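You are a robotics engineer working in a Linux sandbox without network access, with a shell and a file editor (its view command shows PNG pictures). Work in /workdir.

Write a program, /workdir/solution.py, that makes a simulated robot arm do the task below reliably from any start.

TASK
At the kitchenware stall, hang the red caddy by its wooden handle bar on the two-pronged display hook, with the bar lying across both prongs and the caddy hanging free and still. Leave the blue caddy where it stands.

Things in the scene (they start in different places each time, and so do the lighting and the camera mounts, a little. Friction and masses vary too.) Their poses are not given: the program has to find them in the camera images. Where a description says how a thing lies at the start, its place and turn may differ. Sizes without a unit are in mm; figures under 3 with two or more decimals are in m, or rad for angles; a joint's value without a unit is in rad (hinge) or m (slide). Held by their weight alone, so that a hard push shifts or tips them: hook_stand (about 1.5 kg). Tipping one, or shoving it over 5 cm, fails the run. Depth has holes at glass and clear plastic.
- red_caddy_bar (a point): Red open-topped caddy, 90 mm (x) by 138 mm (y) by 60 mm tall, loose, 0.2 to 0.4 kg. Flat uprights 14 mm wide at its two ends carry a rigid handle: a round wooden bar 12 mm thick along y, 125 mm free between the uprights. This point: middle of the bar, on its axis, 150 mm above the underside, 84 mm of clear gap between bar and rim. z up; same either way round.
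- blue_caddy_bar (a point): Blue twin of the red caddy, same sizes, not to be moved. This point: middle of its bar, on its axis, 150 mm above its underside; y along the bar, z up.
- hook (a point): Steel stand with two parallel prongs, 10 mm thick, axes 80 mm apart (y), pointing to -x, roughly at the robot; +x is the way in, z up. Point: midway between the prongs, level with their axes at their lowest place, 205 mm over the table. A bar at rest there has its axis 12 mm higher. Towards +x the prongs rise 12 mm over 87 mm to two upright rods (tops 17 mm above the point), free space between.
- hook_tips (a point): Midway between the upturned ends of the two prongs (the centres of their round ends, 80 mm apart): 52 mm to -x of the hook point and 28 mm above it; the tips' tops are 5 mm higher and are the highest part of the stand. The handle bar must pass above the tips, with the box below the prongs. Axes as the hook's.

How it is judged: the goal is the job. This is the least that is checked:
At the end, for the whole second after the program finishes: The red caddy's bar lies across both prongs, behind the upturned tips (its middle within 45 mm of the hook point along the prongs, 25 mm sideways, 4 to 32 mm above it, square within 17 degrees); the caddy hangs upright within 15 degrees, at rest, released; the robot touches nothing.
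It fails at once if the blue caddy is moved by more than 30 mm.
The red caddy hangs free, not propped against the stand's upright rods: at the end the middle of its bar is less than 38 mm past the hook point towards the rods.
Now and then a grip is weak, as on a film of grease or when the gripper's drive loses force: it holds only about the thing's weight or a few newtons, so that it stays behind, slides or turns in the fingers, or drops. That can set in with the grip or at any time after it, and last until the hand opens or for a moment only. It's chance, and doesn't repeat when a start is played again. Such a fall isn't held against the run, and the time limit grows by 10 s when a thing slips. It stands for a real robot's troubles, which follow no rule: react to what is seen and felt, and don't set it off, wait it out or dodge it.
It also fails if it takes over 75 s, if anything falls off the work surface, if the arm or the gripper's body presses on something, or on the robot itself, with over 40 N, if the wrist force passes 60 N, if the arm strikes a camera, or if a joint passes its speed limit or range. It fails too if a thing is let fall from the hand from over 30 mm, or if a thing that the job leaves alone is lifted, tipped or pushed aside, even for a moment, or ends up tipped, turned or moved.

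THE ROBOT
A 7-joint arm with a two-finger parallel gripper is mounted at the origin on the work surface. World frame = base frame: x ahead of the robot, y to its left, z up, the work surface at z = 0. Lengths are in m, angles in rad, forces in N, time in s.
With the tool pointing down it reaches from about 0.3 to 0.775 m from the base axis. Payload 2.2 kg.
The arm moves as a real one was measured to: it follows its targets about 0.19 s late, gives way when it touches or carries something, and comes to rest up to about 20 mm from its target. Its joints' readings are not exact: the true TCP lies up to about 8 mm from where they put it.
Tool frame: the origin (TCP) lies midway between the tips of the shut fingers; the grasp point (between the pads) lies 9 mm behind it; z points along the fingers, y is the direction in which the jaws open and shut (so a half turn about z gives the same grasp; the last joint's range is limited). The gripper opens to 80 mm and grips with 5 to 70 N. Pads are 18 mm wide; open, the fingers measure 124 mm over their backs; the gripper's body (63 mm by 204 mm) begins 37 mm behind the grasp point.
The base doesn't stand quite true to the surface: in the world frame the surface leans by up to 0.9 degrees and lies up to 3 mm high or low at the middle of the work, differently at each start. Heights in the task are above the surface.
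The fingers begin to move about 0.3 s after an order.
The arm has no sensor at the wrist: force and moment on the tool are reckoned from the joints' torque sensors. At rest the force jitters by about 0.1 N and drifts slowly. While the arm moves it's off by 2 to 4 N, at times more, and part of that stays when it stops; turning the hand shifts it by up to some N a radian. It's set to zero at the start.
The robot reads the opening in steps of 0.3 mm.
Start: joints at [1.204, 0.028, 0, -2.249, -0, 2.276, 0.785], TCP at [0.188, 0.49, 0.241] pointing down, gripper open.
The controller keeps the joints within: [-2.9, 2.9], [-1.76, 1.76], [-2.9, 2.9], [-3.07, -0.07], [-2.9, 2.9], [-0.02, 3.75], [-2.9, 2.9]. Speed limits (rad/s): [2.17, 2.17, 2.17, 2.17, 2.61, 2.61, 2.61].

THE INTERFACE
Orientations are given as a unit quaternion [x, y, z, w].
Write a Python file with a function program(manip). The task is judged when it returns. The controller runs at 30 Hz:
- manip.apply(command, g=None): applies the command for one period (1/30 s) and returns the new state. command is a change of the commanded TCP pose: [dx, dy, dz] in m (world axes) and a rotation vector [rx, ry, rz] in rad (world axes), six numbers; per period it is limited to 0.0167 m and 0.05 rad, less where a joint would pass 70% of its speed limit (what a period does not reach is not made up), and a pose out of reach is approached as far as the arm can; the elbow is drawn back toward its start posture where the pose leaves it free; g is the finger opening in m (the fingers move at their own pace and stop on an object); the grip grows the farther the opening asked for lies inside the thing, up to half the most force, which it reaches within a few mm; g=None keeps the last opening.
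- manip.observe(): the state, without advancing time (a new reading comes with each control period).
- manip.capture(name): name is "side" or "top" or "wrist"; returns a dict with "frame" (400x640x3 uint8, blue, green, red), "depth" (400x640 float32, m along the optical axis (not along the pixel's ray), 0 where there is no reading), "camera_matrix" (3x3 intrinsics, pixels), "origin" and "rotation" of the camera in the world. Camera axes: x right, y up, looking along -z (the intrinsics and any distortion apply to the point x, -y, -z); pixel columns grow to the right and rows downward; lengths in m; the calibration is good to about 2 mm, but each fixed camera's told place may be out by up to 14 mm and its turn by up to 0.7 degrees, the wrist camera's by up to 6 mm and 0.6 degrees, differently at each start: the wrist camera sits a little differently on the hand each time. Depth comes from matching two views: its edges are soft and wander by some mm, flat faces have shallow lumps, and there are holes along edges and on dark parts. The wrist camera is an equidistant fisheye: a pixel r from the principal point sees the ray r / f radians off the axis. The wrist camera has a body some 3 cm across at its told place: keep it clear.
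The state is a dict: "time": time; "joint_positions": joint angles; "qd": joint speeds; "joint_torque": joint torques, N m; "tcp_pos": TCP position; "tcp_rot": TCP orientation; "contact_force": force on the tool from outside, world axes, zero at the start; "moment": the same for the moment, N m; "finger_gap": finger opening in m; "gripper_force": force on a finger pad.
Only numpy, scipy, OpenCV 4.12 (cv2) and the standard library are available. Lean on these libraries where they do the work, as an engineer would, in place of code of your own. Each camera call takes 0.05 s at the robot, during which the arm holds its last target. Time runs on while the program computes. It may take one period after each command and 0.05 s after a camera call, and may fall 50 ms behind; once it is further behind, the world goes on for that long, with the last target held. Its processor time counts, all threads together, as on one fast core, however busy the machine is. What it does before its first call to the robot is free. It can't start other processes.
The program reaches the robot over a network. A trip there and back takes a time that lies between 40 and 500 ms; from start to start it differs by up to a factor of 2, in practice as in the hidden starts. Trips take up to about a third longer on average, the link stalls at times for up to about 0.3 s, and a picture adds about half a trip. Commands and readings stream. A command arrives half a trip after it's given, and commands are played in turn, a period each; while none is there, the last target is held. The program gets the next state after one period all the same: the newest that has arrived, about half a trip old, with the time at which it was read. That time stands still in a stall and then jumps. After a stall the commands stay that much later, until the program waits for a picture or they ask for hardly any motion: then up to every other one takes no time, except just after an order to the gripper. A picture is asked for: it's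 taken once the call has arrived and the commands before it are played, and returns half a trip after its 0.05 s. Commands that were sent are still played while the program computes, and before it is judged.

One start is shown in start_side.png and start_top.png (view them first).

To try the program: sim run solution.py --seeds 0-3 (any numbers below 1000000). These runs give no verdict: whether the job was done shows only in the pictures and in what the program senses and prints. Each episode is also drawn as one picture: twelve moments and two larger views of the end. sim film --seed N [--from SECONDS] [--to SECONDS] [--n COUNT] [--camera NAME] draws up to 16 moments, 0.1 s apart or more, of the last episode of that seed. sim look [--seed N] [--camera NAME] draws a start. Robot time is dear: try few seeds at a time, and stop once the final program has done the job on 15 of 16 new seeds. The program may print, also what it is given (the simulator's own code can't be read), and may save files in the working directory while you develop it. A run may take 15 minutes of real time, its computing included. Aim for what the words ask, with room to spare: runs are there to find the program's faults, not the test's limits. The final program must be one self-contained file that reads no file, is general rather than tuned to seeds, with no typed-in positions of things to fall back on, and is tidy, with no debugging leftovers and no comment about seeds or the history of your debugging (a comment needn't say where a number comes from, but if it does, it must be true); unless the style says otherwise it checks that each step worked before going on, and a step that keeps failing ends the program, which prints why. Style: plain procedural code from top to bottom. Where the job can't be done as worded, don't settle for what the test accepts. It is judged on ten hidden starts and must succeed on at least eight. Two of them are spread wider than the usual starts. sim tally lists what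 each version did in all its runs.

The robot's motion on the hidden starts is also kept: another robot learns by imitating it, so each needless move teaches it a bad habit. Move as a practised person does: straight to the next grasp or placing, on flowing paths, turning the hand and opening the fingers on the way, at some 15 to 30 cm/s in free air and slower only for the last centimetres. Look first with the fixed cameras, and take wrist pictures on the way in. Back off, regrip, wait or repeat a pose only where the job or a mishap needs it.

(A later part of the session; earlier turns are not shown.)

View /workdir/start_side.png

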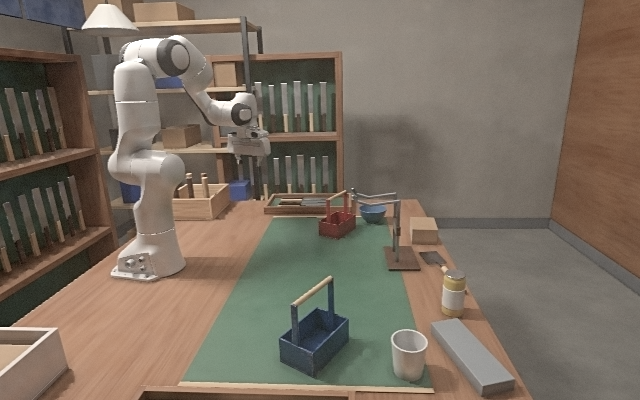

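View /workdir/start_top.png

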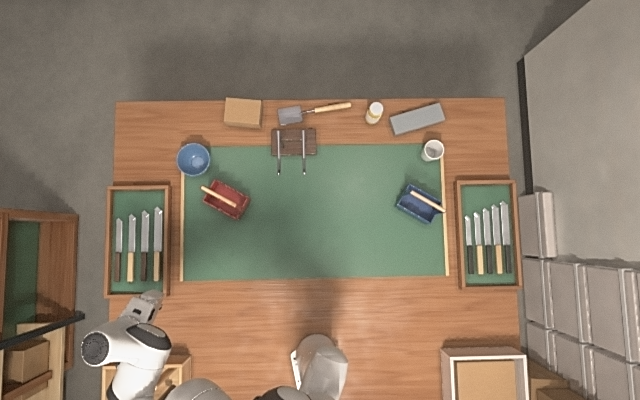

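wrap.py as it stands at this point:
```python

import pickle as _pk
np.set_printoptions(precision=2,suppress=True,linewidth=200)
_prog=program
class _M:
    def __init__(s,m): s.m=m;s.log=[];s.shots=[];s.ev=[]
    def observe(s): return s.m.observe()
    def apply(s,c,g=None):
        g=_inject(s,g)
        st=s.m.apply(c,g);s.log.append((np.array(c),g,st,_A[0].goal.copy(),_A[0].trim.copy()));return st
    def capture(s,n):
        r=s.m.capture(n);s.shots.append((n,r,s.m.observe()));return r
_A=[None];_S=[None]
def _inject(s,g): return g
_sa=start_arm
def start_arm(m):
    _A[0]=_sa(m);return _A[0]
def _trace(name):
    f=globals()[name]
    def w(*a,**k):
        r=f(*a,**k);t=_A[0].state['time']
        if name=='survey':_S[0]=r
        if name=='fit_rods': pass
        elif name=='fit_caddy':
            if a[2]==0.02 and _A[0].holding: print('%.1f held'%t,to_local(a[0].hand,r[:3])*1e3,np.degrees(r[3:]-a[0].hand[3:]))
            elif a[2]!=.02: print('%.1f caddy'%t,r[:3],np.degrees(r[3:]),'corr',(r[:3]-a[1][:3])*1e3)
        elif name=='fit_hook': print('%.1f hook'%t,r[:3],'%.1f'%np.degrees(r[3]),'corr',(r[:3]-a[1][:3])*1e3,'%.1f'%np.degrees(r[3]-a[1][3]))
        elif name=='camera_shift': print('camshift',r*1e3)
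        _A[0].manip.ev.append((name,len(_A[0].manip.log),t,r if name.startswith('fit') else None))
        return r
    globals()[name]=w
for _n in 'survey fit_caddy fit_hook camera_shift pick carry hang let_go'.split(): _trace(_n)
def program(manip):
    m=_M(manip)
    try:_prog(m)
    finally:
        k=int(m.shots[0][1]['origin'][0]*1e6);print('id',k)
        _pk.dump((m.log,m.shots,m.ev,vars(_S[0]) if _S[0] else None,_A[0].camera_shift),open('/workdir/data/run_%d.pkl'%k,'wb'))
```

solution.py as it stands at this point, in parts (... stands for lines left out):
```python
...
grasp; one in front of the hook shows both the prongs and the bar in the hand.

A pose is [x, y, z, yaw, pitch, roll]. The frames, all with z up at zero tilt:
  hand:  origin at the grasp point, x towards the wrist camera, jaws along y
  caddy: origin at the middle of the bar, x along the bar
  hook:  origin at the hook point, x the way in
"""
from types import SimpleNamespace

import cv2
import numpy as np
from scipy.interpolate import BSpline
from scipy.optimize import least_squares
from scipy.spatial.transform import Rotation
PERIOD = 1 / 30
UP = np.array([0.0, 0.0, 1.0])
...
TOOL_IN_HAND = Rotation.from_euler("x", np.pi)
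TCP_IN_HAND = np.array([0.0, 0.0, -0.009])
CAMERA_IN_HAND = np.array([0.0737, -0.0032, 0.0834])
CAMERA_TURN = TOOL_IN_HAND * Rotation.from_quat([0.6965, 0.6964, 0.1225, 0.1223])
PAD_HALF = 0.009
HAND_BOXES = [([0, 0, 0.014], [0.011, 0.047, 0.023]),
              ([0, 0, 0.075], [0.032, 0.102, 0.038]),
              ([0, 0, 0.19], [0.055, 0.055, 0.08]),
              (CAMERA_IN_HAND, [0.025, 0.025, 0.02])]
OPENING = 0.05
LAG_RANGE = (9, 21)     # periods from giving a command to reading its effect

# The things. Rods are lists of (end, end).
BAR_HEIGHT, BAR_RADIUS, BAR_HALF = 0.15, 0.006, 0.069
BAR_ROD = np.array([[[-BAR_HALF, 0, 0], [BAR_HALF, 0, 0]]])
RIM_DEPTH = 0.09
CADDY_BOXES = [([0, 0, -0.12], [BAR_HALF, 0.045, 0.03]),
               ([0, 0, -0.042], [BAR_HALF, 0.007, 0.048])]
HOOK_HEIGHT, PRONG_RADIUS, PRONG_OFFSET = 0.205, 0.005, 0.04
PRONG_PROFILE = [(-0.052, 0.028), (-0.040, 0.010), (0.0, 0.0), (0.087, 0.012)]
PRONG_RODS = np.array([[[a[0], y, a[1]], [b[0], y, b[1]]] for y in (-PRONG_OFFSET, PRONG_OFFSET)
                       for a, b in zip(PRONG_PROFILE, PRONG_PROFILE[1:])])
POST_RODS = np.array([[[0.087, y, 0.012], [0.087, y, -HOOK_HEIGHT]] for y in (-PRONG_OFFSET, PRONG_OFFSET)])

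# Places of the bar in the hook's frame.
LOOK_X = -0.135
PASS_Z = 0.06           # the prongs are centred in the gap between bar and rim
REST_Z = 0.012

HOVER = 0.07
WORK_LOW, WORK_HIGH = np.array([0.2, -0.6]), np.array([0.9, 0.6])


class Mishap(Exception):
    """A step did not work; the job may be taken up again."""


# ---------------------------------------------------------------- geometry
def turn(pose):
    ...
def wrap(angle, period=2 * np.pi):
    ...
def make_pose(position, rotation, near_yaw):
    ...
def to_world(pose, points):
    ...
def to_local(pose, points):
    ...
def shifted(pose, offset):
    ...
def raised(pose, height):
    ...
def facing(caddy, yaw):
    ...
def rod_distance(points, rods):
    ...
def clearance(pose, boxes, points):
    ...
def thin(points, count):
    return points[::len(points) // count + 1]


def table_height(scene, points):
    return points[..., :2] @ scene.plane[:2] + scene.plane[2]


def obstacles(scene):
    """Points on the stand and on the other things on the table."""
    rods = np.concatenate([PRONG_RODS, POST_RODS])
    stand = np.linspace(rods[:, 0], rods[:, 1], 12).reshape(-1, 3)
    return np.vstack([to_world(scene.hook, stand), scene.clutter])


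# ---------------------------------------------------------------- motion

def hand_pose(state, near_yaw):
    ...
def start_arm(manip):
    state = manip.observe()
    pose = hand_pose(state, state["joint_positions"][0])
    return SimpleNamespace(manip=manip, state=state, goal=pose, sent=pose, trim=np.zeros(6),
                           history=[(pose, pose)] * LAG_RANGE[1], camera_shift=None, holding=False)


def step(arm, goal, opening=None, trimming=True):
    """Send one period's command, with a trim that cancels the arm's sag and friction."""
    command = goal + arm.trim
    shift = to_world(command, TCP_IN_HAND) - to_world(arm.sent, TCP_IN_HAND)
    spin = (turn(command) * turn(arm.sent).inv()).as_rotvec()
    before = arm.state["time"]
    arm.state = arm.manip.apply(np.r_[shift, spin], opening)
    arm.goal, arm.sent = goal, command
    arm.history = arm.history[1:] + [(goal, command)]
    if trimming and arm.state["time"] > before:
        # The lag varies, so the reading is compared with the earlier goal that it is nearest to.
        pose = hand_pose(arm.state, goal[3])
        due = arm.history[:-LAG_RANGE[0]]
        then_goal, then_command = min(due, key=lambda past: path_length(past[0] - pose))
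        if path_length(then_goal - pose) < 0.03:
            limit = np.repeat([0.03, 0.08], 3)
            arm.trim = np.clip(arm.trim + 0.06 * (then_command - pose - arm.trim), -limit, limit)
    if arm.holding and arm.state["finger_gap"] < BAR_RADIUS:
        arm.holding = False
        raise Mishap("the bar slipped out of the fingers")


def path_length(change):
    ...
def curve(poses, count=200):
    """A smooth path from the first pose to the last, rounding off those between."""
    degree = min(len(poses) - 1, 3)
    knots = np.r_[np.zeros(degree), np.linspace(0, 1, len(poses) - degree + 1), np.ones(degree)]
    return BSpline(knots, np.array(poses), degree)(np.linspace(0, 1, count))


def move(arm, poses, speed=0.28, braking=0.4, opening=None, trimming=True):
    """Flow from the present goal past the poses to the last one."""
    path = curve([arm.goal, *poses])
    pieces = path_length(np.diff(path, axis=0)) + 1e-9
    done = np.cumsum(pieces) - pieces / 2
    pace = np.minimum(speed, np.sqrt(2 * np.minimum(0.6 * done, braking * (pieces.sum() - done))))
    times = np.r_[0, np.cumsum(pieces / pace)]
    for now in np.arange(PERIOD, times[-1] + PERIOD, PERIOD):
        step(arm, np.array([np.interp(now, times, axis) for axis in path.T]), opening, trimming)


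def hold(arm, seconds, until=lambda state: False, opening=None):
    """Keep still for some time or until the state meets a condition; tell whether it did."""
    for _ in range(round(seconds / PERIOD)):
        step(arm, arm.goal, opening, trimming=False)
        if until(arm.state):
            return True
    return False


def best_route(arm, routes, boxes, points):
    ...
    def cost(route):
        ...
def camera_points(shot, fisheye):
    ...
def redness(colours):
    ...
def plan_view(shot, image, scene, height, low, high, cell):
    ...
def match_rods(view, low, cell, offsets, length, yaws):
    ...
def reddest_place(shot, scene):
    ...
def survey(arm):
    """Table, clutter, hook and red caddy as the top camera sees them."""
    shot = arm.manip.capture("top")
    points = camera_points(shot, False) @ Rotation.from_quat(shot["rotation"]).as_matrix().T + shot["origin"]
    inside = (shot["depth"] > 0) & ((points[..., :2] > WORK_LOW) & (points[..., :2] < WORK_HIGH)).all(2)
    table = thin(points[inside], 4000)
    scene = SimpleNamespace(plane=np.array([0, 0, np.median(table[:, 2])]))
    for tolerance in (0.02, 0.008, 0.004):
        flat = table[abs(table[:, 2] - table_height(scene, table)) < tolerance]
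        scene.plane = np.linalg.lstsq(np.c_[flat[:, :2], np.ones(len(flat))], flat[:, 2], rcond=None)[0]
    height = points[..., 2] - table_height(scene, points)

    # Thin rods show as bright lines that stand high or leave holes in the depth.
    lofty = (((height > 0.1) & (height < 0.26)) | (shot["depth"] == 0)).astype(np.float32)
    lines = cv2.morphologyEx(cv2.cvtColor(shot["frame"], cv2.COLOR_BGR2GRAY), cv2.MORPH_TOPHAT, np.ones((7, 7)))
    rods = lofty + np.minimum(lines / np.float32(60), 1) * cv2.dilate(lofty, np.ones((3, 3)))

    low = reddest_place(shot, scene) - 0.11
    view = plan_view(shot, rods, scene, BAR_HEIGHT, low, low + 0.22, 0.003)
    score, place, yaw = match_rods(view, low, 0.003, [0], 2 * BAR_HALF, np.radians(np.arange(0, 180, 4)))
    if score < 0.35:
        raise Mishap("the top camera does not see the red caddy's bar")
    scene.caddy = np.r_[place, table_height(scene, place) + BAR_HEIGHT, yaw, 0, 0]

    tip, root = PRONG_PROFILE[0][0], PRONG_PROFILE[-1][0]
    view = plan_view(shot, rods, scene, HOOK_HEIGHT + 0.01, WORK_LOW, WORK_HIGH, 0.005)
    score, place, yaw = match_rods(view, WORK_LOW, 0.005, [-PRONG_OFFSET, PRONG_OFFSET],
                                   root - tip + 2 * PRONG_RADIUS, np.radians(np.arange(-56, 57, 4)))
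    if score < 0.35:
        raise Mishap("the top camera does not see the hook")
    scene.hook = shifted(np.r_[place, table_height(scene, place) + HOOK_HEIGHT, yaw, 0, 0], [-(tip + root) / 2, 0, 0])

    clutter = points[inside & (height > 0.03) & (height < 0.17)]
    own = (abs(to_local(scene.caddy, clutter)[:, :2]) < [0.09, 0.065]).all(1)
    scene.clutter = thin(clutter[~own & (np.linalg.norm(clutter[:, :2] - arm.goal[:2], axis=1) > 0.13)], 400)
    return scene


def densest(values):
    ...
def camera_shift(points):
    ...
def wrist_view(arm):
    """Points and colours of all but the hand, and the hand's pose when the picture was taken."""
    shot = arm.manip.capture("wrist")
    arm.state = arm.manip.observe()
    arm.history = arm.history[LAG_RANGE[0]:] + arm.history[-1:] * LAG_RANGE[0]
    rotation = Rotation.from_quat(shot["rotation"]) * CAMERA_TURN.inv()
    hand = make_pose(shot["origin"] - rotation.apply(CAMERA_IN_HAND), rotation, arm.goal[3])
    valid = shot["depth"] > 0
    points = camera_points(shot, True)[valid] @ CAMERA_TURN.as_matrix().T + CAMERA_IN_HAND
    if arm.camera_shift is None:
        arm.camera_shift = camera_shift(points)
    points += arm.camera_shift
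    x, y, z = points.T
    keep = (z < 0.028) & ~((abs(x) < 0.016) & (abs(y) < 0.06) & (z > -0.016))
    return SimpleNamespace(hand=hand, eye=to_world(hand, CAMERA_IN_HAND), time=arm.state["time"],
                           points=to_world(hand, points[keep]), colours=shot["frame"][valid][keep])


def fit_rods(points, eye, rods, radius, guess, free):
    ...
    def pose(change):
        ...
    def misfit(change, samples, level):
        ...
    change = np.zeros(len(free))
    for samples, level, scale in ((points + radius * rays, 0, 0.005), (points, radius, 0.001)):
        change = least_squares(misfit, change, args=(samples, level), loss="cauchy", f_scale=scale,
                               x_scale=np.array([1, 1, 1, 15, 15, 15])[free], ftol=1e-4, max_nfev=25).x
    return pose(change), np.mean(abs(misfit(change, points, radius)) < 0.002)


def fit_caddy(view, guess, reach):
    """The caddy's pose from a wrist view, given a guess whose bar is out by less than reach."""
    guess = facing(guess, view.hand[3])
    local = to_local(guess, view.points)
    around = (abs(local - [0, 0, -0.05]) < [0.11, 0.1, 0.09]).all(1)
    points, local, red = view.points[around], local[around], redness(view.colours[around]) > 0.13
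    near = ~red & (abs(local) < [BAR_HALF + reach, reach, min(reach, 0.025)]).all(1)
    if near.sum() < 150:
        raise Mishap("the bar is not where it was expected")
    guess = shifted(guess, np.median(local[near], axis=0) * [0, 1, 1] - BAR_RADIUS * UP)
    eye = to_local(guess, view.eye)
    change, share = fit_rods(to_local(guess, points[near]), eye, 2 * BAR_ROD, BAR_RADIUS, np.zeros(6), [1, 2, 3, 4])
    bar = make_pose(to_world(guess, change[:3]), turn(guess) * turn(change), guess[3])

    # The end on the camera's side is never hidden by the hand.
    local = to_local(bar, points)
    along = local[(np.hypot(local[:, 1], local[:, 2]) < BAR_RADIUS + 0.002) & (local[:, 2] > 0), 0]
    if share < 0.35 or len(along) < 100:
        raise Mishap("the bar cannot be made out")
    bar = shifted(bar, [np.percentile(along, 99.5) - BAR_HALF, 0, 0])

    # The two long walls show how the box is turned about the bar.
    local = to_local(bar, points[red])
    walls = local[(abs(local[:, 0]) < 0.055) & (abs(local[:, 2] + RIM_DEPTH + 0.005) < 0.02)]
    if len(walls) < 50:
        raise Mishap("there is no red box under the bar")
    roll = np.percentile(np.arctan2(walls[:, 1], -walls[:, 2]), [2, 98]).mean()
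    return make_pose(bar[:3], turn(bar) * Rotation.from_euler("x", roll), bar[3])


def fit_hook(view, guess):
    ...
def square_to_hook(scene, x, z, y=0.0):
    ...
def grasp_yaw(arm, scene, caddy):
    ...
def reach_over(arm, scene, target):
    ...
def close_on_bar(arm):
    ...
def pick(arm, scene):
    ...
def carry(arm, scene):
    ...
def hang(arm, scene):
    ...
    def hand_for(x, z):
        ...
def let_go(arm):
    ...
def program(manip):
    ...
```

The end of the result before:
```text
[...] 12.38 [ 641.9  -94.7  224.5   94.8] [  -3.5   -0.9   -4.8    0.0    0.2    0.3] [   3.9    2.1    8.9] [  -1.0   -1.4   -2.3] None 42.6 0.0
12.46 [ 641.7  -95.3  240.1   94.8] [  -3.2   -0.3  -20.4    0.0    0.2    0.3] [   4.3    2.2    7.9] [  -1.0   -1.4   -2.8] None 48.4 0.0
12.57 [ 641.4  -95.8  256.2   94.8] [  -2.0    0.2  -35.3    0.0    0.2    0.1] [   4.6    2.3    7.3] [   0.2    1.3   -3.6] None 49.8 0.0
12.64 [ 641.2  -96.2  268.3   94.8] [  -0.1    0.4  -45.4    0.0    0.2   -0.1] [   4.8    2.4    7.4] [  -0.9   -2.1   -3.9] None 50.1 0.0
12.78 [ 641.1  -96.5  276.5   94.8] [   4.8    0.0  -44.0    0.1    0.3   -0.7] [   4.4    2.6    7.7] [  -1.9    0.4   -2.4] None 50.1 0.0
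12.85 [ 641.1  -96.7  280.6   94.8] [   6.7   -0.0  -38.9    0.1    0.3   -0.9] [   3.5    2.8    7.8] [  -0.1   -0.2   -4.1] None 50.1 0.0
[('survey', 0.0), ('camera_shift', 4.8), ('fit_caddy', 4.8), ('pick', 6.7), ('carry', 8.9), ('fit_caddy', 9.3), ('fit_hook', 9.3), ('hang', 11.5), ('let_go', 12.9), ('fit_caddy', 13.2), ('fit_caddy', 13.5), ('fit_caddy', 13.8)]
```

```bash
cd /workdir; cat > off.py <<'E'
import pickle,glob,sys
from solution import *
import solution as S
np.set_printoptions(precision=2,suppress=True,linewidth=220)
def mkview(sh,cs,yaw=1.57):
    m=SimpleNamespace(capture=lambda n:sh[1],observe=lambda:sh[2])
    arm=SimpleNamespace(manip=m,history=[0]*30,goal=np.r_[0,0,0,yaw,0,0],camera_shift=cs)
    return wrist_view(arm)
E
cat > t5.py <<'E'
from off import *
for k in (453288,442718,440290,435311):
    log,shots,ev,sc,cs=pickle.load(open(f'data/run_{k}.pkl','rb'))
    hook=sc['hook'];print(k)
    for i in (2,3,len(shots)-1):
        v=mkview(shots[i],cs);L=to_local(hook,v.points);L=L[(abs(L[:,2]+.205)<.015)&(np.linalg.norm(L[:,:2]-to_local(hook,v.eye)[:2],axis=1)<.25)]
        c=np.array([0,0,np.median(L[:,2])]);A=np.c_[L[:,:2],np.ones(len(L))]
        for t in(.01,.004,.002):
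            m=abs(L[:,2]-A@c)<t;c=np.linalg.lstsq(A[m],L[m,2],rcond=None)[0]
        cad=fit_caddy(v,v.hand if i==2 else sc['caddy'],.02)
        near=v.points[(abs(to_local(hook,v.points)-[.015,0,.015])<[.1,.075,.035]).all(1)];near=near[abs(to_local(cad,near)[:,1])>(.04 if i==2 else .012)]
        h,sh=fit_rods(near,v.eye,PRONG_RODS,.005,hook,[0,1,2,3,4,5])
        l=to_local(cad,v.points);al=l[(np.hypot(l[:,1],l[:,2])<.008)&(l[:,2]>0),0]
        print(' table: caddy roll/pitch',-np.degrees(c[:2]),'z',round(c[2]*1e3,1),'caddy',np.degrees(cad[[5,4]]),to_local(h,cad[:3])*1e3,'hook6',to_local(hook,h[:3])*1e3,np.degrees(h[4:]),round(sh,2),'ends',np.percentile(al,[.5,99.5])*1e3)
E
python3 t5.py
cat > t6.py <<'E'
from off import *
def fk(q):
    a=[0,0,0,.0825,-.0825,0,.088];d=[.333,0,.316,0,.384,0,0];al=np.array([0,-1,1,1,-1,1,1])*np.pi/2
    T=np.eye(4);Z=[];O=[]
    for i in range(7):
        c,s,ca,sa=np.cos(q[i]),np.sin(q[i]),np.cos(al[i]),np.sin(al[i])
        T=T@np.array([[c,-s,0,a[i]],[s*ca,c*ca,-sa,-sa*d[i]],[s*sa,c*sa,ca,ca*d[i]],[0,0,0,1]]);Z.append(T[:3,2]);O.append(T[:3,3])
    p=T[:3,3]+T[:3,2]*.2104
    return p,np.array([np.r_[np.cross(z,p-o),z] for z,o in zip(Z,O)]).T
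for k in (453288,442718,440290,435311):
    log,shots,ev,sc,cs=pickle.load(open(f'data/run_{k}.pkl','rb'))
    e={x[0]:x[1] for x in ev}
    print(fk(log[50][2]['joint_positions'])[0]-log[50][2]['tcp_pos'])
    for name,i in (('grasp',e['pick']-4),('look',e['carry']+2),('seat',e['hang']),('seat+.4',e['hang']+12)):
        c,g,s,goal,trim=log[i]
        print(name,(hand_pose(s,goal[3])-goal)*([1e3]*3+[57.3]*3),'bias',(hand_pose(s,goal[3])-goal-trim)*([1e3]*3+[57.3]*3))
E
python3 t6.py
```

```text
453288
 table: caddy roll/pitch [-0.62  0.42] z -204.3 caddy [-1.56  1.49] [-156.69  -28.1    62.65] hook6 [-0.22 -0.27  0.15] [ 0.19 -0.38] 0.85 ends [-25.59  69.  ]
 table: caddy roll/pitch [-0.59  0.71] z -205.9 caddy [-2.53  0.54] [ 0.1   3.13 10.64] hook6 [ 0.51 -5.85 -1.16] [-0.21 -0.31] 0.8 ends [-62.26  68.99]
 table: caddy roll/pitch [-0.6   0.72] z -205.8 caddy [-0.73  0.71] [-0.23  2.46 10.61] hook6 [ 1.04 -6.04 -0.94] [-0.02 -0.47] 0.8 ends [-61.17  69.01]
442718
 table: caddy roll/pitch [0.34 1.49] z -202.8 caddy [-2.22  0.16] [-154.97  -16.3    64.27] hook6 [-0.3  -0.66  0.4 ] [ 0.81 -1.33] 0.84 ends [-24.29  69.  ]
 table: caddy roll/pitch [0.39 1.71] z -203.3 caddy [-1.16  1.62] [ 0.22 -0.89 10.63] hook6 [-0.04 -5.39  0.51] [ 0.79 -1.6 ] 0.83 ends [-60.96  69.  ]
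 table: caddy roll/pitch [0.38 1.71] z -203.2 caddy [0.45 1.71] [ 0.9  -1.24 10.53] hook6 [-0.63 -5.84  0.71] [ 0.93 -1.59] 0.81 ends [-60.97  69.  ]
440290
 table: caddy roll/pitch [-1.11  0.57] z -203.7 caddy [-0.76  2.72] [-143.69   -5.25   62.69] hook6 [-0.08 -0.29  0.09] [-0.12 -0.54] 0.84 ends [-27.3  69. ]
 table: caddy roll/pitch [-1.02  0.77] z -206.3 caddy [-2.63  0.69] [ 0.56  0.74 10.61] hook6 [-0.08 -3.79 -2.2 ] [-0.39 -0.75] 0.82 ends [-61.2  69. ]
 table: caddy roll/pitch [-1.03  0.79] z -206.1 caddy [-0.88  0.6 ] [ 0.45  0.7  10.82] hook6 [ 0.61 -4.08 -2.18] [-0.82 -0.6 ] 0.8 ends [-61.22  68.68]
435311
 table: caddy roll/pitch [-1.04  1.43] z -205.2 caddy [1.81 1.81] [-146.92   -5.75   63.54] hook6 [ 0.3  -0.24  0.07] [-0.16 -1.34] 0.86 ends [-25.42  69.  ]
 table: caddy roll/pitch [-1.01  1.59] z -205.6 caddy [-3.35  1.57] [ 0.86 -0.49 10.62] hook6 [-1.4  -3.96  0.19] [-0.43 -1.39] 0.85 ends [-61.63  69.02]
 table: caddy roll/pitch [-1.02  1.6 ] z -205.6 caddy [-0.76  1.57] [ 1.2  -0.02 10.54] hook6 [-1.61 -4.46  0.29] [-0.22 -1.27] 0.85 ends [-61.81  69.  ]
[0.   0.   0.01]
grasp [ 0.96  1.78 -2.16 -0.07 -0.3   0.61] bias [-3.95  5.04 -2.46 -1.04  0.11  0.85]
look [-12.61  -8.41  -0.91  -0.25   0.1   -0.66] bias [ -6.3   -2.31 -10.12   1.04  -0.3   -0.25]
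seat [-8.8   2.53  5.34 -0.63  0.34  1.49] bias [-11.68   2.66  -3.98  -1.73  -0.55   1.88]
seat+.4 [-5.31  1.36  3.55 -0.38  0.28  0.92] bias [-8.18  1.49 -5.77 -1.48 -0.61  1.31]
[0.   0.   0.01]
grasp [ 1.54  0.38 -2.14  0.75  0.4   0.8 ] bias [-3.79  4.8  -3.08  0.06  0.27  0.59]
look [-13.44  -5.63   0.78  -0.63  -0.34  -0.37] bias [ -7.1    2.6  -10.03  -1.19  -1.7    1.23]
seat [-8.67 -5.02  6.48  0.42  0.17  0.91] bias [-11.04  -2.12  -4.74   1.12  -1.43   1.04]
seat+.4 [-5.11 -4.2   5.    0.39  0.71  0.82] bias [-7.48 -1.31 -6.22  1.09 -0.88  0.96]
[0.   0.   0.01]
grasp [ 4.85 -1.94 -2.49  0.51 -0.68  0.18] bias [ 2.58  0.08 -4.53 -0.64 -0.62  0.9 ]
look [-14.63  -1.66   1.41   0.28   1.41  -0.46] bias [-9.56 -0.94 -5.86  0.99  0.22  1.42]
seat [-8.4   2.45  6.01 -0.63  0.02  0.61] bias [-12.64   3.54  -2.12  -1.41   0.09   1.61]
seat+.4 [-4.14  1.24  1.91 -0.31  0.02  0.24] bias [-8.37  2.32 -6.21 -1.09  0.09  1.25]
[0.   0.   0.01]
grasp [ 3.46 -2.36 -4.13  0.88 -0.33  0.01] bias [ 2.    0.38 -5.19 -0.27 -1.29  0.17]
look [-10.63  -1.78   0.32   0.9    0.16   0.6 ] bias [-2.86  1.36 -9.77  0.88 -1.81  1.56]
seat [-10.12  -1.9    6.52   0.11   0.22   1.02] bias [-12.7   -3.55  -4.84   1.13   0.12   1.55]
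seat+.4 [-6.24 -1.34  5.56  0.1   0.16  0.69] bias [-8.81 -3.   -5.79  1.11  0.06  1.22]
```

```bash
cd /workdir; cat > ed.py <<'E'
s=open('solution.py').read()
def rep(a,b):
    global s
    assert s.count(a)==1,a
    s=s.replace(a,b)
rep('''LAG_RANGE = (9, 21)     # periods from giving a command to reading its effect
''','''FIRM_GRIP, LIGHT_GRIP = 0.0, 0.0105     # openings asked for; the bar can turn in the light grip
LEAST_LAG, USUAL_LAG, MOST_LAG = 9, 13, 21      # periods from giving a command to reading its effect
''')
rep('''LOOK_X = -0.135
''','''CLEAR_X = -0.19         # the hand can come straight down on a caddy that stands here
LOOK_X = -0.135
''')
rep('''HOVER = 0.07
''','''HOVER = 0.07
ATTEMPTS = 5
''')
rep('''def obstacles(scene):
    """Points on the stand and on the other things on the table."""
    rods = np.concatenate([PRONG_RODS, POST_RODS])
    stand = np.linspace(rods[:, 0], rods[:, 1], 12).reshape(-1, 3)
''','''def fit_plane(points):
    """Slopes and offset of the nearly level plane that most of the points lie on."""
    points = thin(points, 4000)
    terms = np.c_[points[:, :2], np.ones(len(points))]
    plane = np.array([0, 0, np.median(points[:, 2])])
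    for tolerance in (0.02, 0.008, 0.003):
        flat = abs(points[:, 2] - terms @ plane) < tolerance
        plane = np.linalg.lstsq(terms[flat], points[flat, 2], rcond=None)[0]
    return plane


def obstacles(scene):
    """Points on the stand and on the other things on the table."""
    stand = np.linspace(STAND_RODS[:, 0], STAND_RODS[:, 1], 12).reshape(-1, 3)
''')
rep('''
# Places of''','''STAND_RODS = np.concatenate([PRONG_RODS, POST_RODS])

# Places of''')
rep('''    table = thin(points[inside], 4000)
    scene = SimpleNamespace(plane=np.array([0, 0, np.median(table[:, 2])]))
    for tolerance in (0.02, 0.008, 0.004):
        flat = table[abs(table[:, 2] - table_height(scene, table)) < tolerance]
        scene.plane = np.linalg.lstsq(np.c_[flat[:, :2], np.ones(len(flat))], flat[:, 2], rcond=None)[0]
''','''    scene = SimpleNamespace(plane=fit_plane(points[inside]))
''')
rep('''    scene.caddy = np.r_[place, table_height(scene, place) + BAR_HEIGHT, yaw, 0, 0]
''','''    scene.caddy = scene.top_caddy = np.r_[place, table_height(scene, place) + BAR_HEIGHT, yaw, 0, 0]
''')
rep("* LAG_RANGE[1]","* MOST_LAG")
rep('''        due = arm.history[:-LAG_RANGE[0]]
        then_goal, then_command = min(due, key=lambda past: path_length(past[0] - pose))
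''','''        lag = min(range(LEAST_LAG, MOST_LAG + 1),
                  key=lambda n: path_length(arm.history[-n][0] - pose) + 0.0002 * abs(n - USUAL_LAG))
        then_goal, then_command = arm.history[-lag]
''')
rep("0.06 * (then","0.08 * (then")
rep("arm.history[LAG_RANGE[0]:] + arm.history[-1:] * LAG_RANGE[0]","arm.history[LEAST_LAG:] + arm.history[-1:] * LEAST_LAG")
rep('''def move(arm, poses, speed=0.28, braking=0.4, opening=None, trimming=True):
    """Flow from the present goal past the poses to the last one."""
''','''def move(arm, poses, speed=0.28, braking=0.4, landing=0.0, opening=None):
    """Flow from the present goal past the poses to the last one, creeping over the landing distance."""
''')
rep('''    pace = np.minimum(speed, np.sqrt(2 * np.minimum(0.6 * done, braking * (pieces.sum() - done))))
''','''    to_go = np.maximum(pieces.sum() - landing - done, 0)
    pace = np.minimum(speed, np.sqrt(np.minimum(2 * 0.6 * done, 2 * braking * to_go + CREEP ** 2)))
''')
rep("path.T]), opening, trimming)","path.T]), opening)")
rep("HOVER = 0.07\n","HOVER = 0.07\nCREEP = 0.022\n")
rep('''def hold(arm, seconds, until=lambda state: False, opening=None):''','''def hold(arm, seconds, until=lambda state: False, opening=None, trimming=False):''')
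rep("opening, trimming=False)\n        if","opening, trimming)\n        if")
rep('''    return SimpleNamespace(hand=hand, eye=to_world(hand, CAMERA_IN_HAND), time=arm.state["time"],
''','''    return SimpleNamespace(hand=hand, eye=to_world(hand, CAMERA_IN_HAND),
''')
rep('"""Points and colours of all but the hand, and the hand\'s pose when the picture was taken."""','"""Points and colours of all but the hand, and the hand\'s pose when the picture was taken."""')
s=s[:s.index('def fit_caddy')]+'''def fit_bar(view, guess, reach):
    """The bar's pose from a wrist view, given a guess that is out by less than reach."""
    guess = facing(guess, view.hand[3])
    local = to_local(guess, view.points)
    around = (abs(local) < [BAR_HALF + reach, reach, min(reach, 0.025)]).all(1)
    local = local[around]
    wood = local[redness(view.colours[around]) < RED]
    if len(wood) < 100:
        raise Mishap("the bar is not where it was expected")
    eye = to_local(guess, view.eye)
    towards_eye = eye * [0, 1, 1] / np.hypot(eye[1], eye[2])
    start = np.r_[np.median(wood, axis=0) * [0, 1, 1] - BAR_RADIUS * towards_eye, 0, 0, 0]
    bar, share = fit_rods(wood, eye, 2 * BAR_ROD, BAR_RADIUS, start, [1, 2, 3, 4])

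    # The end on the camera's side is the one that the hand does not hide.
    local = to_local(bar, local)
    along = local[(np.hypot(local[:, 1], local[:, 2]) < BAR_RADIUS + 0.002) & (local @ towards_eye > 0), 0]
    if share < 0.3 or len(along) < 60:
        raise Mishap("the bar cannot be made out")
    bar = shifted(bar, [np.percentile(along, 99.5) - BAR_HALF, 0, 0])
    return make_pose(to_world(guess, bar[:3]), turn(guess) * turn(bar), guess[3])


def fit_caddy(view, guess, reach):
    """The pose of a caddy seen from above; the two long walls show how it is turned about its bar."""
    bar = fit_bar(view, guess, reach)
    x, y, z = to_local(bar, view.points).T
    walls = (abs(x) < 0.055) & (abs(np.hypot(y, z) - RIM_DISTANCE - 0.008) < 0.018)
    walls[walls] = redness(view.colours[walls]) > RED
    if walls.sum() < 50:
        raise Mishap("there is no red box under the bar")
    roll = np.percentile(np.arctan2(y[walls], -z[walls]), [2, 98]).mean()
    return make_pose(bar[:3], turn(bar) * Rotation.from_euler("x", roll), bar[3])


def fit_hook(view, guess, caddy):
    """The hook's pose from a wrist view. Its z axis is the table's normal, along which a caddy hangs."""
    local = to_local(guess, view.points)
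    table = local[(abs(local[:, 2] + HOOK_HEIGHT) < 0.025) & (np.hypot(local[:, 0] + 0.1, local[:, 1]) < 0.25)]
    near = view.points[(abs(local - [0.015, 0, 0.015]) < [0.1, 0.075, 0.035]).all(1)]
    near = near[abs(to_local(caddy, near)[:, 1]) > 0.015]
    if len(near) < 300 or len(table) < 300:
        raise Mishap("the hook is not where it was expected")
    slope_x, slope_y, _ = fit_plane(table)
    guess = make_pose(guess[:3], turn(guess) * Rotation.from_rotvec([slope_y, -slope_x, 0]), guess[3])
    hook, share = fit_rods(near, view.eye, PRONG_RODS, PRONG_RADIUS, guess, [0, 1, 2, 3])
    if share < 0.5:
        raise Mishap("the prongs cannot be made out")
    return hook


def red_middle(view):
    """The middle of the red box in a wrist view, or None if it is not in sight."""
    red = view.points[redness(view.colours) > 1.3 * RED]
    if len(red) < 500:
        return None
    cells, member, counts = np.unique(np.round(red / 0.01), axis=0, return_inverse=True, return_counts=True)
    middle = np.median(red[counts[member] > 5], axis=0) if counts.max() > 5 else None
    return middle


def search_bar(view, scene, box):
    """The pose of a caddy that may lie any way up: its bar is the free rod beside the red box."""
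    points = view.points
    near = (np.linalg.norm(points - box, axis=1) < 0.19) & (points[:, 2] - table_height(scene, points) > 0.025)
    points = thin(points[near][redness(view.colours[near]) < RED], 2000)
    points = thin(points[rod_distance(to_local(scene.hook, points), STAND_RODS) > 0.012], 600)
    best_score, best = 15, None
    for a, b in combinations(thin(points, 45), 2):
        axis = (b - a) / (np.linalg.norm(b - a) + 1e-9)
        foot = a + (box - a) @ axis * axis
        if not 0.07 < np.linalg.norm(foot - box) < 0.16:
            continue
        along = (points - foot) @ axis
        aside = np.linalg.norm(points - foot - along[:, None] * axis, axis=1)
        on_rod = (aside < 0.007) & (abs(along) < 0.1)
        score = on_rod.sum() - ((aside > 0.014) & (aside < 0.04) & (abs(along) < 0.05)).sum()
        if score > best_score:
            up = (foot - box) / np.linalg.norm(foot - box)
            middle = foot + np.percentile(along[on_rod], [3, 97]).mean() * axis
            best_score, best = score, make_pose(middle, Rotation.from_matrix(np.c_[axis, np.cross(up, axis), up]), 0)
    if best is None:
        raise Mishap("no bar can be seen beside the red box")
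    return fit_bar(view, best, 0.025)


# ---------------------------------------------------------------- steps of the job

def square_to_hook(scene, x, z, y=0.0):
    """The pose of an upright caddy square to the prongs, its bar at a place in the hook's frame."""
    rotation = turn(scene.hook) * Rotation.from_euler("z", np.pi / 2)
    return make_pose(to_world(scene.hook, [x, y, z]), rotation, scene.hook[3] + np.pi / 2)


def over_prongs(scene, pose):
    x, y, z = to_local(scene.hook, pose[:3])
    return -0.07 < x < 0.1 and abs(y) < 0.06 and z > -0.01


def well_hung(scene):
    x, y, z = to_local(scene.hook, scene.caddy[:3])
    skew = wrap(scene.caddy[3] - scene.hook[3] - np.pi / 2, np.pi)
    return (abs(x) < 0.025 and abs(y) < 0.02 and abs(z - REST_Z - 0.002) < 0.008
            and abs(skew) < 0.15 and abs(scene.caddy[4]) < 0.12)


def grasp_yaws(arm, scene, caddy):
    """The ways round to take the bar that suit the last joint, the least turning first."""
    bearing = np.arctan2(caddy[1], caddy[0])
    yaws = [yaw for yaw in caddy[3] + np.pi * np.arange(-2, 3) if -1.6 < yaw - bearing < 3.2]
    return sorted(yaws, key=lambda yaw: abs(yaw - arm.goal[3]) + abs(yaw - scene.hook[3] - np.pi / 2))


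def reach_over(arm, scene, target):
    """Bring the open hand to a pose in one arc that clears the stand."""
    routes = [[raised(0.7 * arm.goal + 0.3 * target, arc), raised(0.15 * arm.goal + 0.85 * target, arc + 0.02), target]
              for arc in (0, 0.04, 0.08, 0.13)]
    move(arm, best_route(arm, routes, HAND_BOXES[:2], obstacles(scene)), opening=OPENING)


def close_on_bar(arm, grip):
    hold(arm, 0.4, opening=grip, trimming=True)
    if hold(arm, 1.5, lambda state: state["finger_gap"] < 2.3 * BAR_RADIUS):
        hold(arm, 0.2, lambda state: state["gripper_force"] > WEAK_FORCE)
    if not BAR_RADIUS < arm.state["finger_gap"] < 2.5 * BAR_RADIUS:
        raise Mishap("the fingers did not close on the bar")
    arm.holding = True


def open_fingers(arm):
    arm.holding = False
    if not hold(arm, 2.0, lambda state: state["finger_gap"] > 3 * BAR_RADIUS, OPENING):
        raise Mishap("the fingers did not open")


def let_go(arm):
    open_fingers(arm)
    move(arm, [shifted(arm.goal, HOVER * UP)], speed=0.2)


def pick(arm, scene):
    reach_over(arm, scene, np.r_[scene.caddy[:3] + HOVER * UP, grasp_yaws(arm, scene, scene.caddy)[0], 0, 0])
    scene.caddy = fit_caddy(wrist_view(arm), scene.caddy, 0.045)
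    if scene.top_caddy is not None:
        # Most of the top camera's error is common to all that it saw.
        error = scene.caddy[:3] - scene.top_caddy[:3]
        scene.hook[:3] += error
        scene.clutter += error
        scene.plane[2] += error[2]
        scene.top_caddy = None
    grasp = np.r_[scene.caddy[:4], 0, 0]
    move(arm, [raised(grasp, 0.045), raised(grasp, 0.03), grasp], speed=0.15, braking=0.2)
    close_on_bar(arm, FIRM_GRIP)
    if arm.state["gripper_force"] < WEAK_FORCE:
        print("The grip is weak: gripping again.")
        open_fingers(arm)
        close_on_bar(arm, FIRM_GRIP)


def way_off_hook(arm, scene):
    """Poses that lift a held bar off the prongs and back over the tips."""
    x = to_local(scene.hook, arm.goal[:3])[0]
    return [square_to_hook(scene, at, PASS_Z) for at in (x, min(x, -0.02), -0.07, LOOK_X)]


def carry(arm, scene):
    """Lift the caddy and swing it round to the front of the hook."""
    if over_prongs(scene, arm.goal):
        move(arm, way_off_hook(arm, scene), speed=0.15)
        return
    start, end = arm.goal, square_to_hook(scene, LOOK_X, PASS_Z)
    x, y, _ = to_local(scene.hook, start[:3])
    routes = []
    for swing in (0.0, 0.04, 0.08, 0.14):
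        middle = square_to_hook(scene, min((x + LOOK_X) / 2, LOOK_X) - swing, PASS_Z, 0.6 * y)
        middle[3] = (start[3] + end[3]) / 2
        routes.append([raised(start, 0.05), raised(start, 0.1), middle,
                       square_to_hook(scene, LOOK_X - 0.03 - swing / 2, PASS_Z, 0.1 * y), end])
    move(arm, best_route(arm, routes, CADDY_BOXES, obstacles(scene)))


def hang(arm, scene):
    """Pass the bar over the tips and set it down in the prongs' lowest place."""
    view = wrist_view(arm)
    held = fit_caddy(view, view.hand, 0.025)
    scene.hook = fit_hook(view, scene.hook, held)
    grip_place, grip_turn = to_local(held, view.hand[:3]), turn(held).inv() * turn(view.hand)
    if grip_turn.magnitude() > 0.3:
        raise Mishap("the caddy has turned in the fingers")

    def hand_for(x, z):
        caddy = square_to_hook(scene, x, z)
        return make_pose(to_world(caddy, grip_place), turn(caddy) * grip_turn, caddy[3])

    # The last pose lies a little low, so that the prongs take the weight before the fingers open.
    move(arm, [hand_for(-0.1, PASS_Z), hand_for(-0.05, PASS_Z), hand_for(0.004, PASS_Z), hand_for(0.002, REST_Z + 0.025),
               hand_for(0, REST_Z - 0.005)], speed=0.16, braking=0.2, landing=0.02)
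    seat = hand_for(0, REST_Z)
    if not hold(arm, 1.0, lambda state: hand_pose(state, seat[3])[2] < seat[2] + 0.003, trimming=True):
        raise Mishap("the bar did not come down on the prongs")
    scene.caddy = square_to_hook(scene, 0, REST_Z)


def watch_until_still(arm, scene):
    """Check from above that the caddy hangs on both prongs and has stopped swinging."""
    deadline = arm.state["time"] + 25
    rolls = []
    while arm.state["time"] < deadline:
        view = wrist_view(arm)
        scene.caddy = fit_caddy(view, np.r_[scene.caddy[:4], 0, 0], 0.03)
        if not rolls:
            scene.hook = fit_hook(view, scene.hook, scene.caddy)
        if not well_hung(scene):
            raise Mishap("the bar does not lie well on the prongs")
        rolls.append(scene.caddy[5])
        if len(rolls) >= 3 and np.ptp(rolls[-4:]) < STILL:
            if abs(rolls[-1]) > 0.12:
                raise Mishap("the caddy does not hang upright")
            return
        # Uneven pauses keep the pictures out of step with the swing.
        hold(arm, 0.13 * (len(rolls) % 2))
    raise Mishap("the caddy keeps swinging")


# ---------------------------------------------------------------- after a mishap

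def standing_at(scene, place, yaw):
    return np.r_[place[:2], table_height(scene, place) + BAR_HEIGHT, yaw, 0, 0]


def put_down(arm, scene):
    """Stand a caddy that is still in the hand in front of the hook."""
    clear = square_to_hook(scene, CLEAR_X, PASS_Z)
    away = way_off_hook(arm, scene) if over_prongs(scene, arm.goal) else []
    move(arm, [*away, clear, standing_at(scene, clear, clear[3])], speed=0.15, landing=0.01)
    let_go(arm)


def find_caddy(arm, scene):
    """Look from where the hand is, and if that fails from above the red box."""
    near_stand = np.linalg.norm(arm.goal[:2] - scene.hook[:2]) < 0.2
    height = HOVER + (scene.hook[2] + REST_Z if near_stand else table_height(scene, arm.goal) + BAR_HEIGHT)
    if arm.state["finger_gap"] > BAR_RADIUS:
        open_fingers(arm)
    move(arm, [np.r_[arm.goal[:2], max(arm.goal[2], height), arm.goal[3], 0, 0]], speed=0.2, opening=OPENING)
    hold(arm, 0.4, opening=OPENING)
    view = wrist_view(arm)
    box = red_middle(view)
    if box is not None and np.linalg.norm(box[:2] - view.hand[:2]) < 0.15:
        try:
            return search_bar(view, scene, box)
        except Mishap as mishap:
            print(f"Looking again: {mishap}.")
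    place = reddest_place(arm.manip.capture("top"), scene) if box is None else box[:2]
    reach_over(arm, scene, np.r_[place, scene.hook[2] + 0.1, arm.goal[3], 0, 0])
    hold(arm, 0.3)
    view = wrist_view(arm)
    box = red_middle(view)
    if box is None:
        raise Mishap("the red caddy is not in sight")
    return search_bar(view, scene, box)


def room_for(scene, grasp):
    """How much room the hand has on its way in to a grasp."""
    points = obstacles(scene)
    return min(clearance(shifted(grasp, back * UP), HAND_BOXES, points) for back in (0, 0.04, 0.08, 0.12))


def can_pick(arm, scene):
    grasp = np.r_[scene.caddy[:3], grasp_yaws(arm, scene, scene.caddy)[0], 0, 0]
    lifting = min(clearance(raised(grasp, lift), CADDY_BOXES, obstacles(scene)) for lift in (0.04, 0.07, 0.1))
    return min(room_for(scene, grasp), lifting) > 0.012


def fetch(arm, scene, toppled):
    """Take the bar of a caddy that is on its side or under the prongs, and stand it up in the open."""
    grasps = []
    for yaw in grasp_yaws(arm, scene, scene.caddy):
        caddy = facing(scene.caddy, yaw)
        # The hand leans away from a toppled box, and off the bar's end to get past the prongs.
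        roll = -0.35 * np.sign(caddy[5]) if toppled else 0.0
        grasps += [np.r_[to_world(caddy, [shift, 0, 0]), yaw, pitch, roll]
                   for shift, pitch in ((0, 0), (0.04, 0.6), (-0.04, -0.6), (0.04, 0.9), (-0.04, -0.9))]
    grasp = max(grasps, key=lambda pose: min(room_for(scene, pose), 0.02) - 0.004 * abs(pose[4]))
    if room_for(scene, grasp) < 0.007:
        raise Mishap("the hand cannot get at the caddy's bar")
    reach_over(arm, scene, shifted(grasp, 0.14 * UP))
    move(arm, [grasp], speed=0.15, braking=0.15)
    hold(arm, 0.4, trimming=True)
    close_on_bar(arm, LIGHT_GRIP if toppled else FIRM_GRIP)

    x, y, _ = to_local(scene.hook, scene.caddy[:3])
    pull = min(CLEAR_X - x, 0) if abs(y) < 0.18 else 0
    end = np.r_[grasp[:3] + turn(scene.hook).apply([pull, 0, 0]), grasp[3:]]
    low = raised(end, 0.012)
    end[2] = table_height(scene, end) + BAR_HEIGHT
    move(arm, [raised(grasp, 0.012), low, raised(end, 0.02)], speed=0.12)
    move(arm, [end], speed=0.05)
    let_go(arm)


def recover(arm, scene):
    """Find the caddy again and see to it that it hangs on the hook or can be picked up."""
    if arm.holding:
        put_down(arm, scene)
    for _ in range(3):
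        scene.caddy = find_caddy(arm, scene)
        if abs(scene.caddy[4]) > 0.8:
            raise Mishap("the caddy lies on its end")
        toppled = scene.caddy[2] - table_height(scene, scene.caddy) < BAR_HEIGHT - 0.04
        if over_prongs(scene, scene.caddy) or (not toppled and can_pick(arm, scene)):
            return
        fetch(arm, scene, toppled)
    raise Mishap("the caddy cannot be stood up in the open")


def program(manip):
    arm, scene = start_arm(manip), None
    for _ in range(ATTEMPTS):
        try:
            if scene is None:
                scene = survey(arm)
            else:
                recover(arm, scene)
            if well_hung(scene):
                reach_over(arm, scene, raised(square_to_hook(scene, 0, REST_Z), HOVER))
            else:
                pick(arm, scene)
                carry(arm, scene)
                hang(arm, scene)
                let_go(arm)
            watch_until_still(arm, scene)
            print("The red caddy hangs still on the hook.")
            return
        except Mishap as mishap:
            reason = mishap
            print(f"Mishap at {arm.state['time']:.1f} s: {reason}.")
    print(f"Giving up after {ATTEMPTS} attempts: {reason}.")
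'''
rep('''    cells, member, counts = np.unique(np.round(red / 0.01), axis=0, return_inverse=True, return_counts=True)
    middle = np.median(red[counts[member] > 5], axis=0) if counts.max() > 5 else None
    return middle
''','''    middle = np.median(red, axis=0)
    red = red[np.linalg.norm(red - middle, axis=1) < 0.12]
    return np.median(red, axis=0) if len(red) > 500 else None
''')
rep("from types","from itertools import combinations\nfrom types")
rep("RIM_DEPTH = 0.09\n","RIM_DISTANCE = np.hypot(0.09, 0.045)       # from the bar to the top of a long wall\nRED = 0.13\n")
rep("LEAST_LAG, USUAL_LAG, MOST_LAG =","WEAK_FORCE = 15.0\nLEAST_LAG, USUAL_LAG, MOST_LAG =")
rep("ATTEMPTS = 5\n","STILL = np.radians(0.5)\nATTEMPTS = 5\n")
open('solution.py','w').write(s)
w=open('wrap.py').read()
w=w.replace("if a[2]==0.02 and _A[0].holding","if a[2]==0.025 and _A[0].holding").replace("elif a[2]!=.02:","elif a[2]==.03: print('%.1f rest'%t,to_local(_S[0].hook,r[:3])*1e3,np.degrees(r[3:]-square_to_hook(_S[0],0,0)[3:]))\n            else:")
w=w.replace("        elif name=='camera_shift'","        elif name=='search_bar': print('%.1f found'%t,r[:3],np.degrees(r[3:]),'hookframe',to_local(_S[0].hook,r[:3])*1e3)\n        elif name=='fetch': print('%.1f fetched'%t)\n        elif name=='camera_shift'").replace("hang let_go'","hang let_go search_bar fetch'")
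w=w.replace("print('id',k)","print('id',k,'min force',min([l[2]['gripper_force'] for l in m.log if .009<l[2]['finger_gap']<.0116][3:-3] or [-1]))")
open('wrap.py','w').write(w)
E
python3 ed.py; cat solution.py wrap.py > dev.py; sim run dev.py --seeds 4-9
```

```text
seed 4: ran (21.12 s, 0.5 s of it while the program computed)
  peaks (forces smoothed over 0.04 s; joint_speed as a share of its limit): {'wrist_N': 4.86, 'joint_speed': 0.46}
  printed:
    camshift [-0.44  1.29  4.89]
    4.7 caddy [ 0.59 -0.32  0.16] [148.81   0.43   2.04] corr [15.72 -8.24 18.22]
    Mishap at 7.2 s: the bar slipped out of the fingers.
    8.0 found [ 0.59 -0.32  0.16] [150.27   0.88   2.63] hookframe [  20.29 -309.86  -53.05]
    9.2 caddy [ 0.59 -0.32  0.16] [150.72   0.8    2.05] corr [-0.31  0.33 -0.85]
    13.9 held [ 2.11  0.41 -2.04] [-0.04  0.77  1.23]
    13.9 hook [ 0.65 -0.01  0.21] -13.4 corr [-3.76  4.27  1.23] 2.6
    18.1 rest [ 2.4  -3.02  9.28] [ 0.49  0.21 -0.95]
    18.1 hook [ 0.65 -0.02  0.21] -13.1 corr [-0.61 -5.   -1.61] 0.2
    18.6 rest [ 2.12  1.09 11.21] [-0.03  0.07 -0.19]
    18.9 rest [ 2.09  1.11 11.27] [-0.03  0.16 -0.53]
    19.3 rest [ 2.21  1.54 11.14] [-0.08  0.06 -0.21]
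    19.7 rest [ 2.17  1.32 11.11] [-0.03  0.01 -0.27]
    The red caddy hangs still on the hook.
    id 440432 min force 9.262561351060867
seed 5: ran (14.27 s, 0.37 s of it while the program computed)
  peaks (forces smoothed over 0.04 s; joint_speed as a share of its limit): {'wrist_N': 4.38, 'joint_speed': 0.44}
  printed:
    camshift [-3.07  2.39  3.45]
    2.9 caddy [0.51 0.35 0.16] [-11.1   -1.43   0.31] corr [-1.6  -0.77  5.12]
    7.7 held [-1.77 -0.27  0.91] [ 0.33 -1.63  0.31]
    7.7 hook [0.58 0.03 0.21] -6.3 corr [ 5.84 -1.99  2.54] 1.7
    12.1 rest [ 0.06 -2.15  8.46] [-0.08  0.28 -0.28]
    12.1 hook [0.58 0.03 0.21] -6.7 corr [-2.73 -3.32 -2.77] -0.3
    12.6 rest [ 2.76  0.87 11.25] [-0.05  0.02 -0.47]
    12.8 rest [ 2.65  0.64 11.34] [-0.01  0.04 -0.42]
    The red caddy hangs still on the hook.
    id 440018 min force 34.97217172756791
seed 6: ran (13.9 s, 0.4 s of it while the program computed)
  peaks (forces smoothed over 0.04 s; joint_speed as a share of its limit): {'wrist_N': 5.69, 'joint_speed': 0.37}
  printed:
    camshift [ 0.21  3.41 -4.2 ]
    2.7 caddy [0.51 0.37 0.16] [29.35 -0.4  -0.63] corr [11.09  1.96  8.14]
    7.3 held [-0.81  0.44 -1.07] [ 0.49 -0.42 -0.86]
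    7.3 hook [0.56 0.   0.21] -3.8 corr [-2.97 -0.04 -1.27] 0.2
    11.5 rest [ 0.58 -2.63  8.89] [-0.23  0.26 -0.22]
    11.5 hook [ 0.55 -0.    0.21] -3.9 corr [-1.48 -4.15 -1.92] -0.2
    12.0 rest [ 2.08  0.95 11.22] [-0.1  -0.01 -0.19]
    12.5 rest [ 2.12  0.92 11.19] [ 0.01  0.14 -0.23]
    The red caddy hangs still on the hook.
    id 478046 min force 34.95375853031874
seed 7: stopped at 38.03 s: the program stopped with an error, or used up its computing time (38.03 s, 0.8 s of it while the program computed)
  peaks (forces smoothed over 0.04 s; joint_speed as a share of its limit): {'wrist_N': 3.88, 'joint_speed': 0.31}
  printed:
    Traceback (most recent call last):
      File "/workdir/dev.py", line 748, in program
        _pk.dump((m.log,m.shots,m.ev,vars(_S[0]) if _S[0] else None,_A[0].camera_shift),open('/workdir/data/run_%d.pkl'%k,'wb'))
        ~~~~~~~~^^^^^^^^^^^^^^^^^^^^^^^^^^^^^^^^^^^^^^^^^^^^^^^^^^^^^^^^^^^^^^^^^^^^^^^^^^^^^^^^^^^^^^^^^^^^^^^^^^^^^^^^^^^^^^^^
    OSError: [Errno 27] File too large
    camshift [ 0.45 -0.81 -1.15]
    4.8 caddy [ 0.53 -0.31  0.15] [-13.35  -0.11  -1.04] corr [-3.31 -5.61  1.88]
    9.9 held [-3.9  -0.15  3.49] [ 0.48 -0.51 -1.44]
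    9.9 hook [0.68 0.   0.21] -8.0 corr [2.59 7.34 1.33] 0.0
    15.0 rest [ 0.75 -3.37  8.99] [ 0.05  0.18 -9.65]
    15.0 hook [ 0.68 -0.    0.21] -8.1 corr [-0.26 -5.43 -1.87] -0.1
    15.7 rest [ 0.47  1.64 10.99] [  0.11   0.09 -16.8 ]
    16.1 rest [ 0.4   1.48 11.13] [ -0.05   0.08 -16.49]
    16.7 rest [ 0.51  1.57 11.12] [  0.1   -0.07 -15.82]
    17.1 rest [ 0.64  1.37 11.02] [  0.15  -0.11 -16.63]
    17.7 rest [ 0.37  1.57 11.03] [  0.1    0.1  -17.25]
    18.1 rest [ 0.45  1.43 11.05] [  0.14   0.12 -16.79]
    18.6 rest [ 0.58  1.65 11.14] [  0.05   0.07 -16.18]
    19.1 rest [ 0.54  1.49 11.16] [ -0.01   0.04 -16.49]
    19.7 rest [ 0.44  1.61 11.07] [  0.11   0.08 -16.94]
    20.1 rest [ 0.65  1.35 11.04] [  0.14  -0.07 -16.94]
    20.7 rest [ 0.38  1.46 11.08] [  0.16   0.07 -16.79]
    Mishap at 20.7 s: the caddy does not hang upright.
    21.8 found [0.68 0.   0.22] [82.11  0.84 -5.35] hookframe [ 0.5   1.19 11.02]
    22.8 rest [ 0.58  0.69 10.94] [  0.06   0.14 -17.01]
    22.8 hook [ 0.68 -0.    0.21] -8.3 corr [-0.07 -0.88 -0.01] -0.3
    23.4 rest [ 0.25  0.74 10.93] [ 0.6   0.05 -8.96]
    23.9 rest [ 0.2   0.67 10.94] [ 0.26  0.05 -9.02]
    24.4 rest [ 0.33  0.58 10.88] [ 0.37  0.01 -9.03]
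    24.9 rest [ 0.26  0.7  10.89] [ 0.39  0.06 -8.83]
    Mishap at 24.9 s: the caddy does not hang upright.
    26.0 found [ 0.68 -0.    0.22] [82.07  1.   -5.44] hookframe [ 0.24  1.22 10.75]
    26.9 rest [ 0.44  1.06 10.67] [ 0.56 -0.03 -8.37]
    26.9 hook [ 0.68 -0.    0.21] -8.2 corr [-0.16 -0.16 -0.27] 0.1
    27.4 rest [ 0.41  1.01 11.15] [ 0.38  0.06 -8.48]
    27.9 rest [ 0.59  1.05 10.97] [ 0.3  -0.18 -8.62]
    Mishap at 27.9 s: the caddy does not hang upright.
    28.9 found [ 0.68 -0.    0.22] [81.78  1.09 -6.2 ] hookframe [ 0.33  1.26 10.99]
    29.9 rest [ 0.29  0.82 10.92] [ -0.08   0.04 -16.89]
    29.9 hook [ 0.68 -0.    0.21] -8.4 corr [-0.13  0.12  0.08] -0.2
    30.4 rest [ 0.43  0.32 10.91] [ 0.51  0.06 -9.22]
    30.9 rest [ 0.37  0.77 10.95] [ 0.17 -0.03 -9.48]
    31.5 rest [ 0.66  0.98 10.95] [ 0.38  0.05 -9.16]
    31.9 rest [ 0.48  0.74 10.95] [  0.02   0.01 -10.5 ]
    32.5 rest [ 0.49  0.76 11.03] [ 0.25 -0.02 -9.24]
    32.9 rest [ 0.37  0.33 11.  ] [ 0.25 -0.04 -9.43]
    33.4 rest [ 0.64  0.76 10.96] [ 0.38  0.16 -9.52]
    33.8 rest [ 0.45  0.33 11.1 ] [ 0.39  0.03 -9.18]
    Mishap at 33.8 s: the caddy does not hang upright.
    34.9 found [ 0.68 -0.    0.22] [81.77  1.13 -5.77] hookframe [ 0.63  0.33 11.  ]
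    35.8 rest [ 0.73  0.82 10.96] [ 0.33  0.09 -8.82]
    35.8 hook [ 0.68 -0.    0.21] -8.3 corr [ 0.48  0.05 -0.03] 0.2
    36.4 rest [ 0.    0.82 11.03] [  0.06  -0.1  -14.38]
    36.9 rest [ 0.15  0.84 11.1 ] [  0.55   0.16 -13.95]
    37.5 rest [ 0.07  0.81 10.8 ] [  0.1   -0.18 -13.88]
    37.9 rest [ 0.26  0.88 11.06] [  0.38   0.06 -13.9 ]
    Mishap at 37.9 s: the caddy does not hang upright.
    Giving up after 5 attempts: the caddy does not hang upright.
    id 410696 min force 34.99804833903909
seed 8: ran (14.76 s, 0.38 s of it while the program computed)
  peaks (forces smoothed over 0.04 s; joint_speed as a share of its limit): {'wrist_N': 4.37, 'joint_speed': 0.47}
  printed:
    camshift [ 1.67 -0.85 -1.51]
    3.4 caddy [0.52 0.37 0.15] [174.16   1.17   0.1 ] corr [9.52 2.63 2.33]
    8.1 held [ 2.18  0.39 -2.09] [-0.13  1.69 -0.3 ]
    8.1 hook [0.55 0.09 0.21] 10.8 corr [-10.3    0.11   2.04] 2.8
    12.5 rest [ 2.5  -3.24  8.26] [-0.49  0.23 -0.15]
    12.5 hook [0.55 0.09 0.21] 10.5 corr [-0.28 -3.59 -3.03] -0.2
    13.0 rest [ 4.12 -0.5  11.61] [ 0.25 -0.19 -0.17]
    13.3 rest [ 3.71 -0.49 11.54] [-0.08 -0.23 -0.3 ]
    The red caddy hangs still on the hook.
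    id 468695 min force 34.99244526028633
seed 9: ran (13.42 s, 0.33 s of it while the program computed)
  peaks (forces smoothed over 0.04 s; joint_speed as a share of its limit): {'wrist_N': 5.16, 'joint_speed': 0.36}
  printed:
    camshift [ 0.69  3.54 -1.38]
    2.7 caddy [0.6  0.32 0.15] [79.87  0.64 -1.13] corr [-7.55 -9.19  6.43]
    7.3 held [-2.1   0.3   0.14] [-0.14  0.76 -2.  ]
    7.3 hook [ 0.71 -0.11  0.21] 10.4 corr [-7.35 -2.89  0.38] 2.4
    11.3 rest [ 1.92 -2.5  10.41] [-0.56  0.4  -0.39]
    11.3 hook [ 0.71 -0.11  0.21] 10.1 corr [-0.25 -4.4  -0.78] -0.3
    11.8 rest [ 3.06  1.64 11.32] [ 0.01 -0.16 -0.24]
    12.1 rest [ 3.08  1.29 11.4 ] [ 0.1  -0.05 -0.26]
    The red caddy hangs still on the hook.
    id 459149 min force 34.99905249103904
seed 4 drawn, picture: /workdir/pics/film_21_4.png
seed 5 drawn, picture: /workdir/pics/film_21_5.png
seed 6 drawn, picture: /workdir/pics/film_21_6.png
seed 7 drawn, picture: /workdir/pics/film_21_7.png
seed 8 drawn, picture: /workdir/pics/film_21_8.png
seed 9 drawn, picture: /workdir/pics/film_21_9.png
6 run
```

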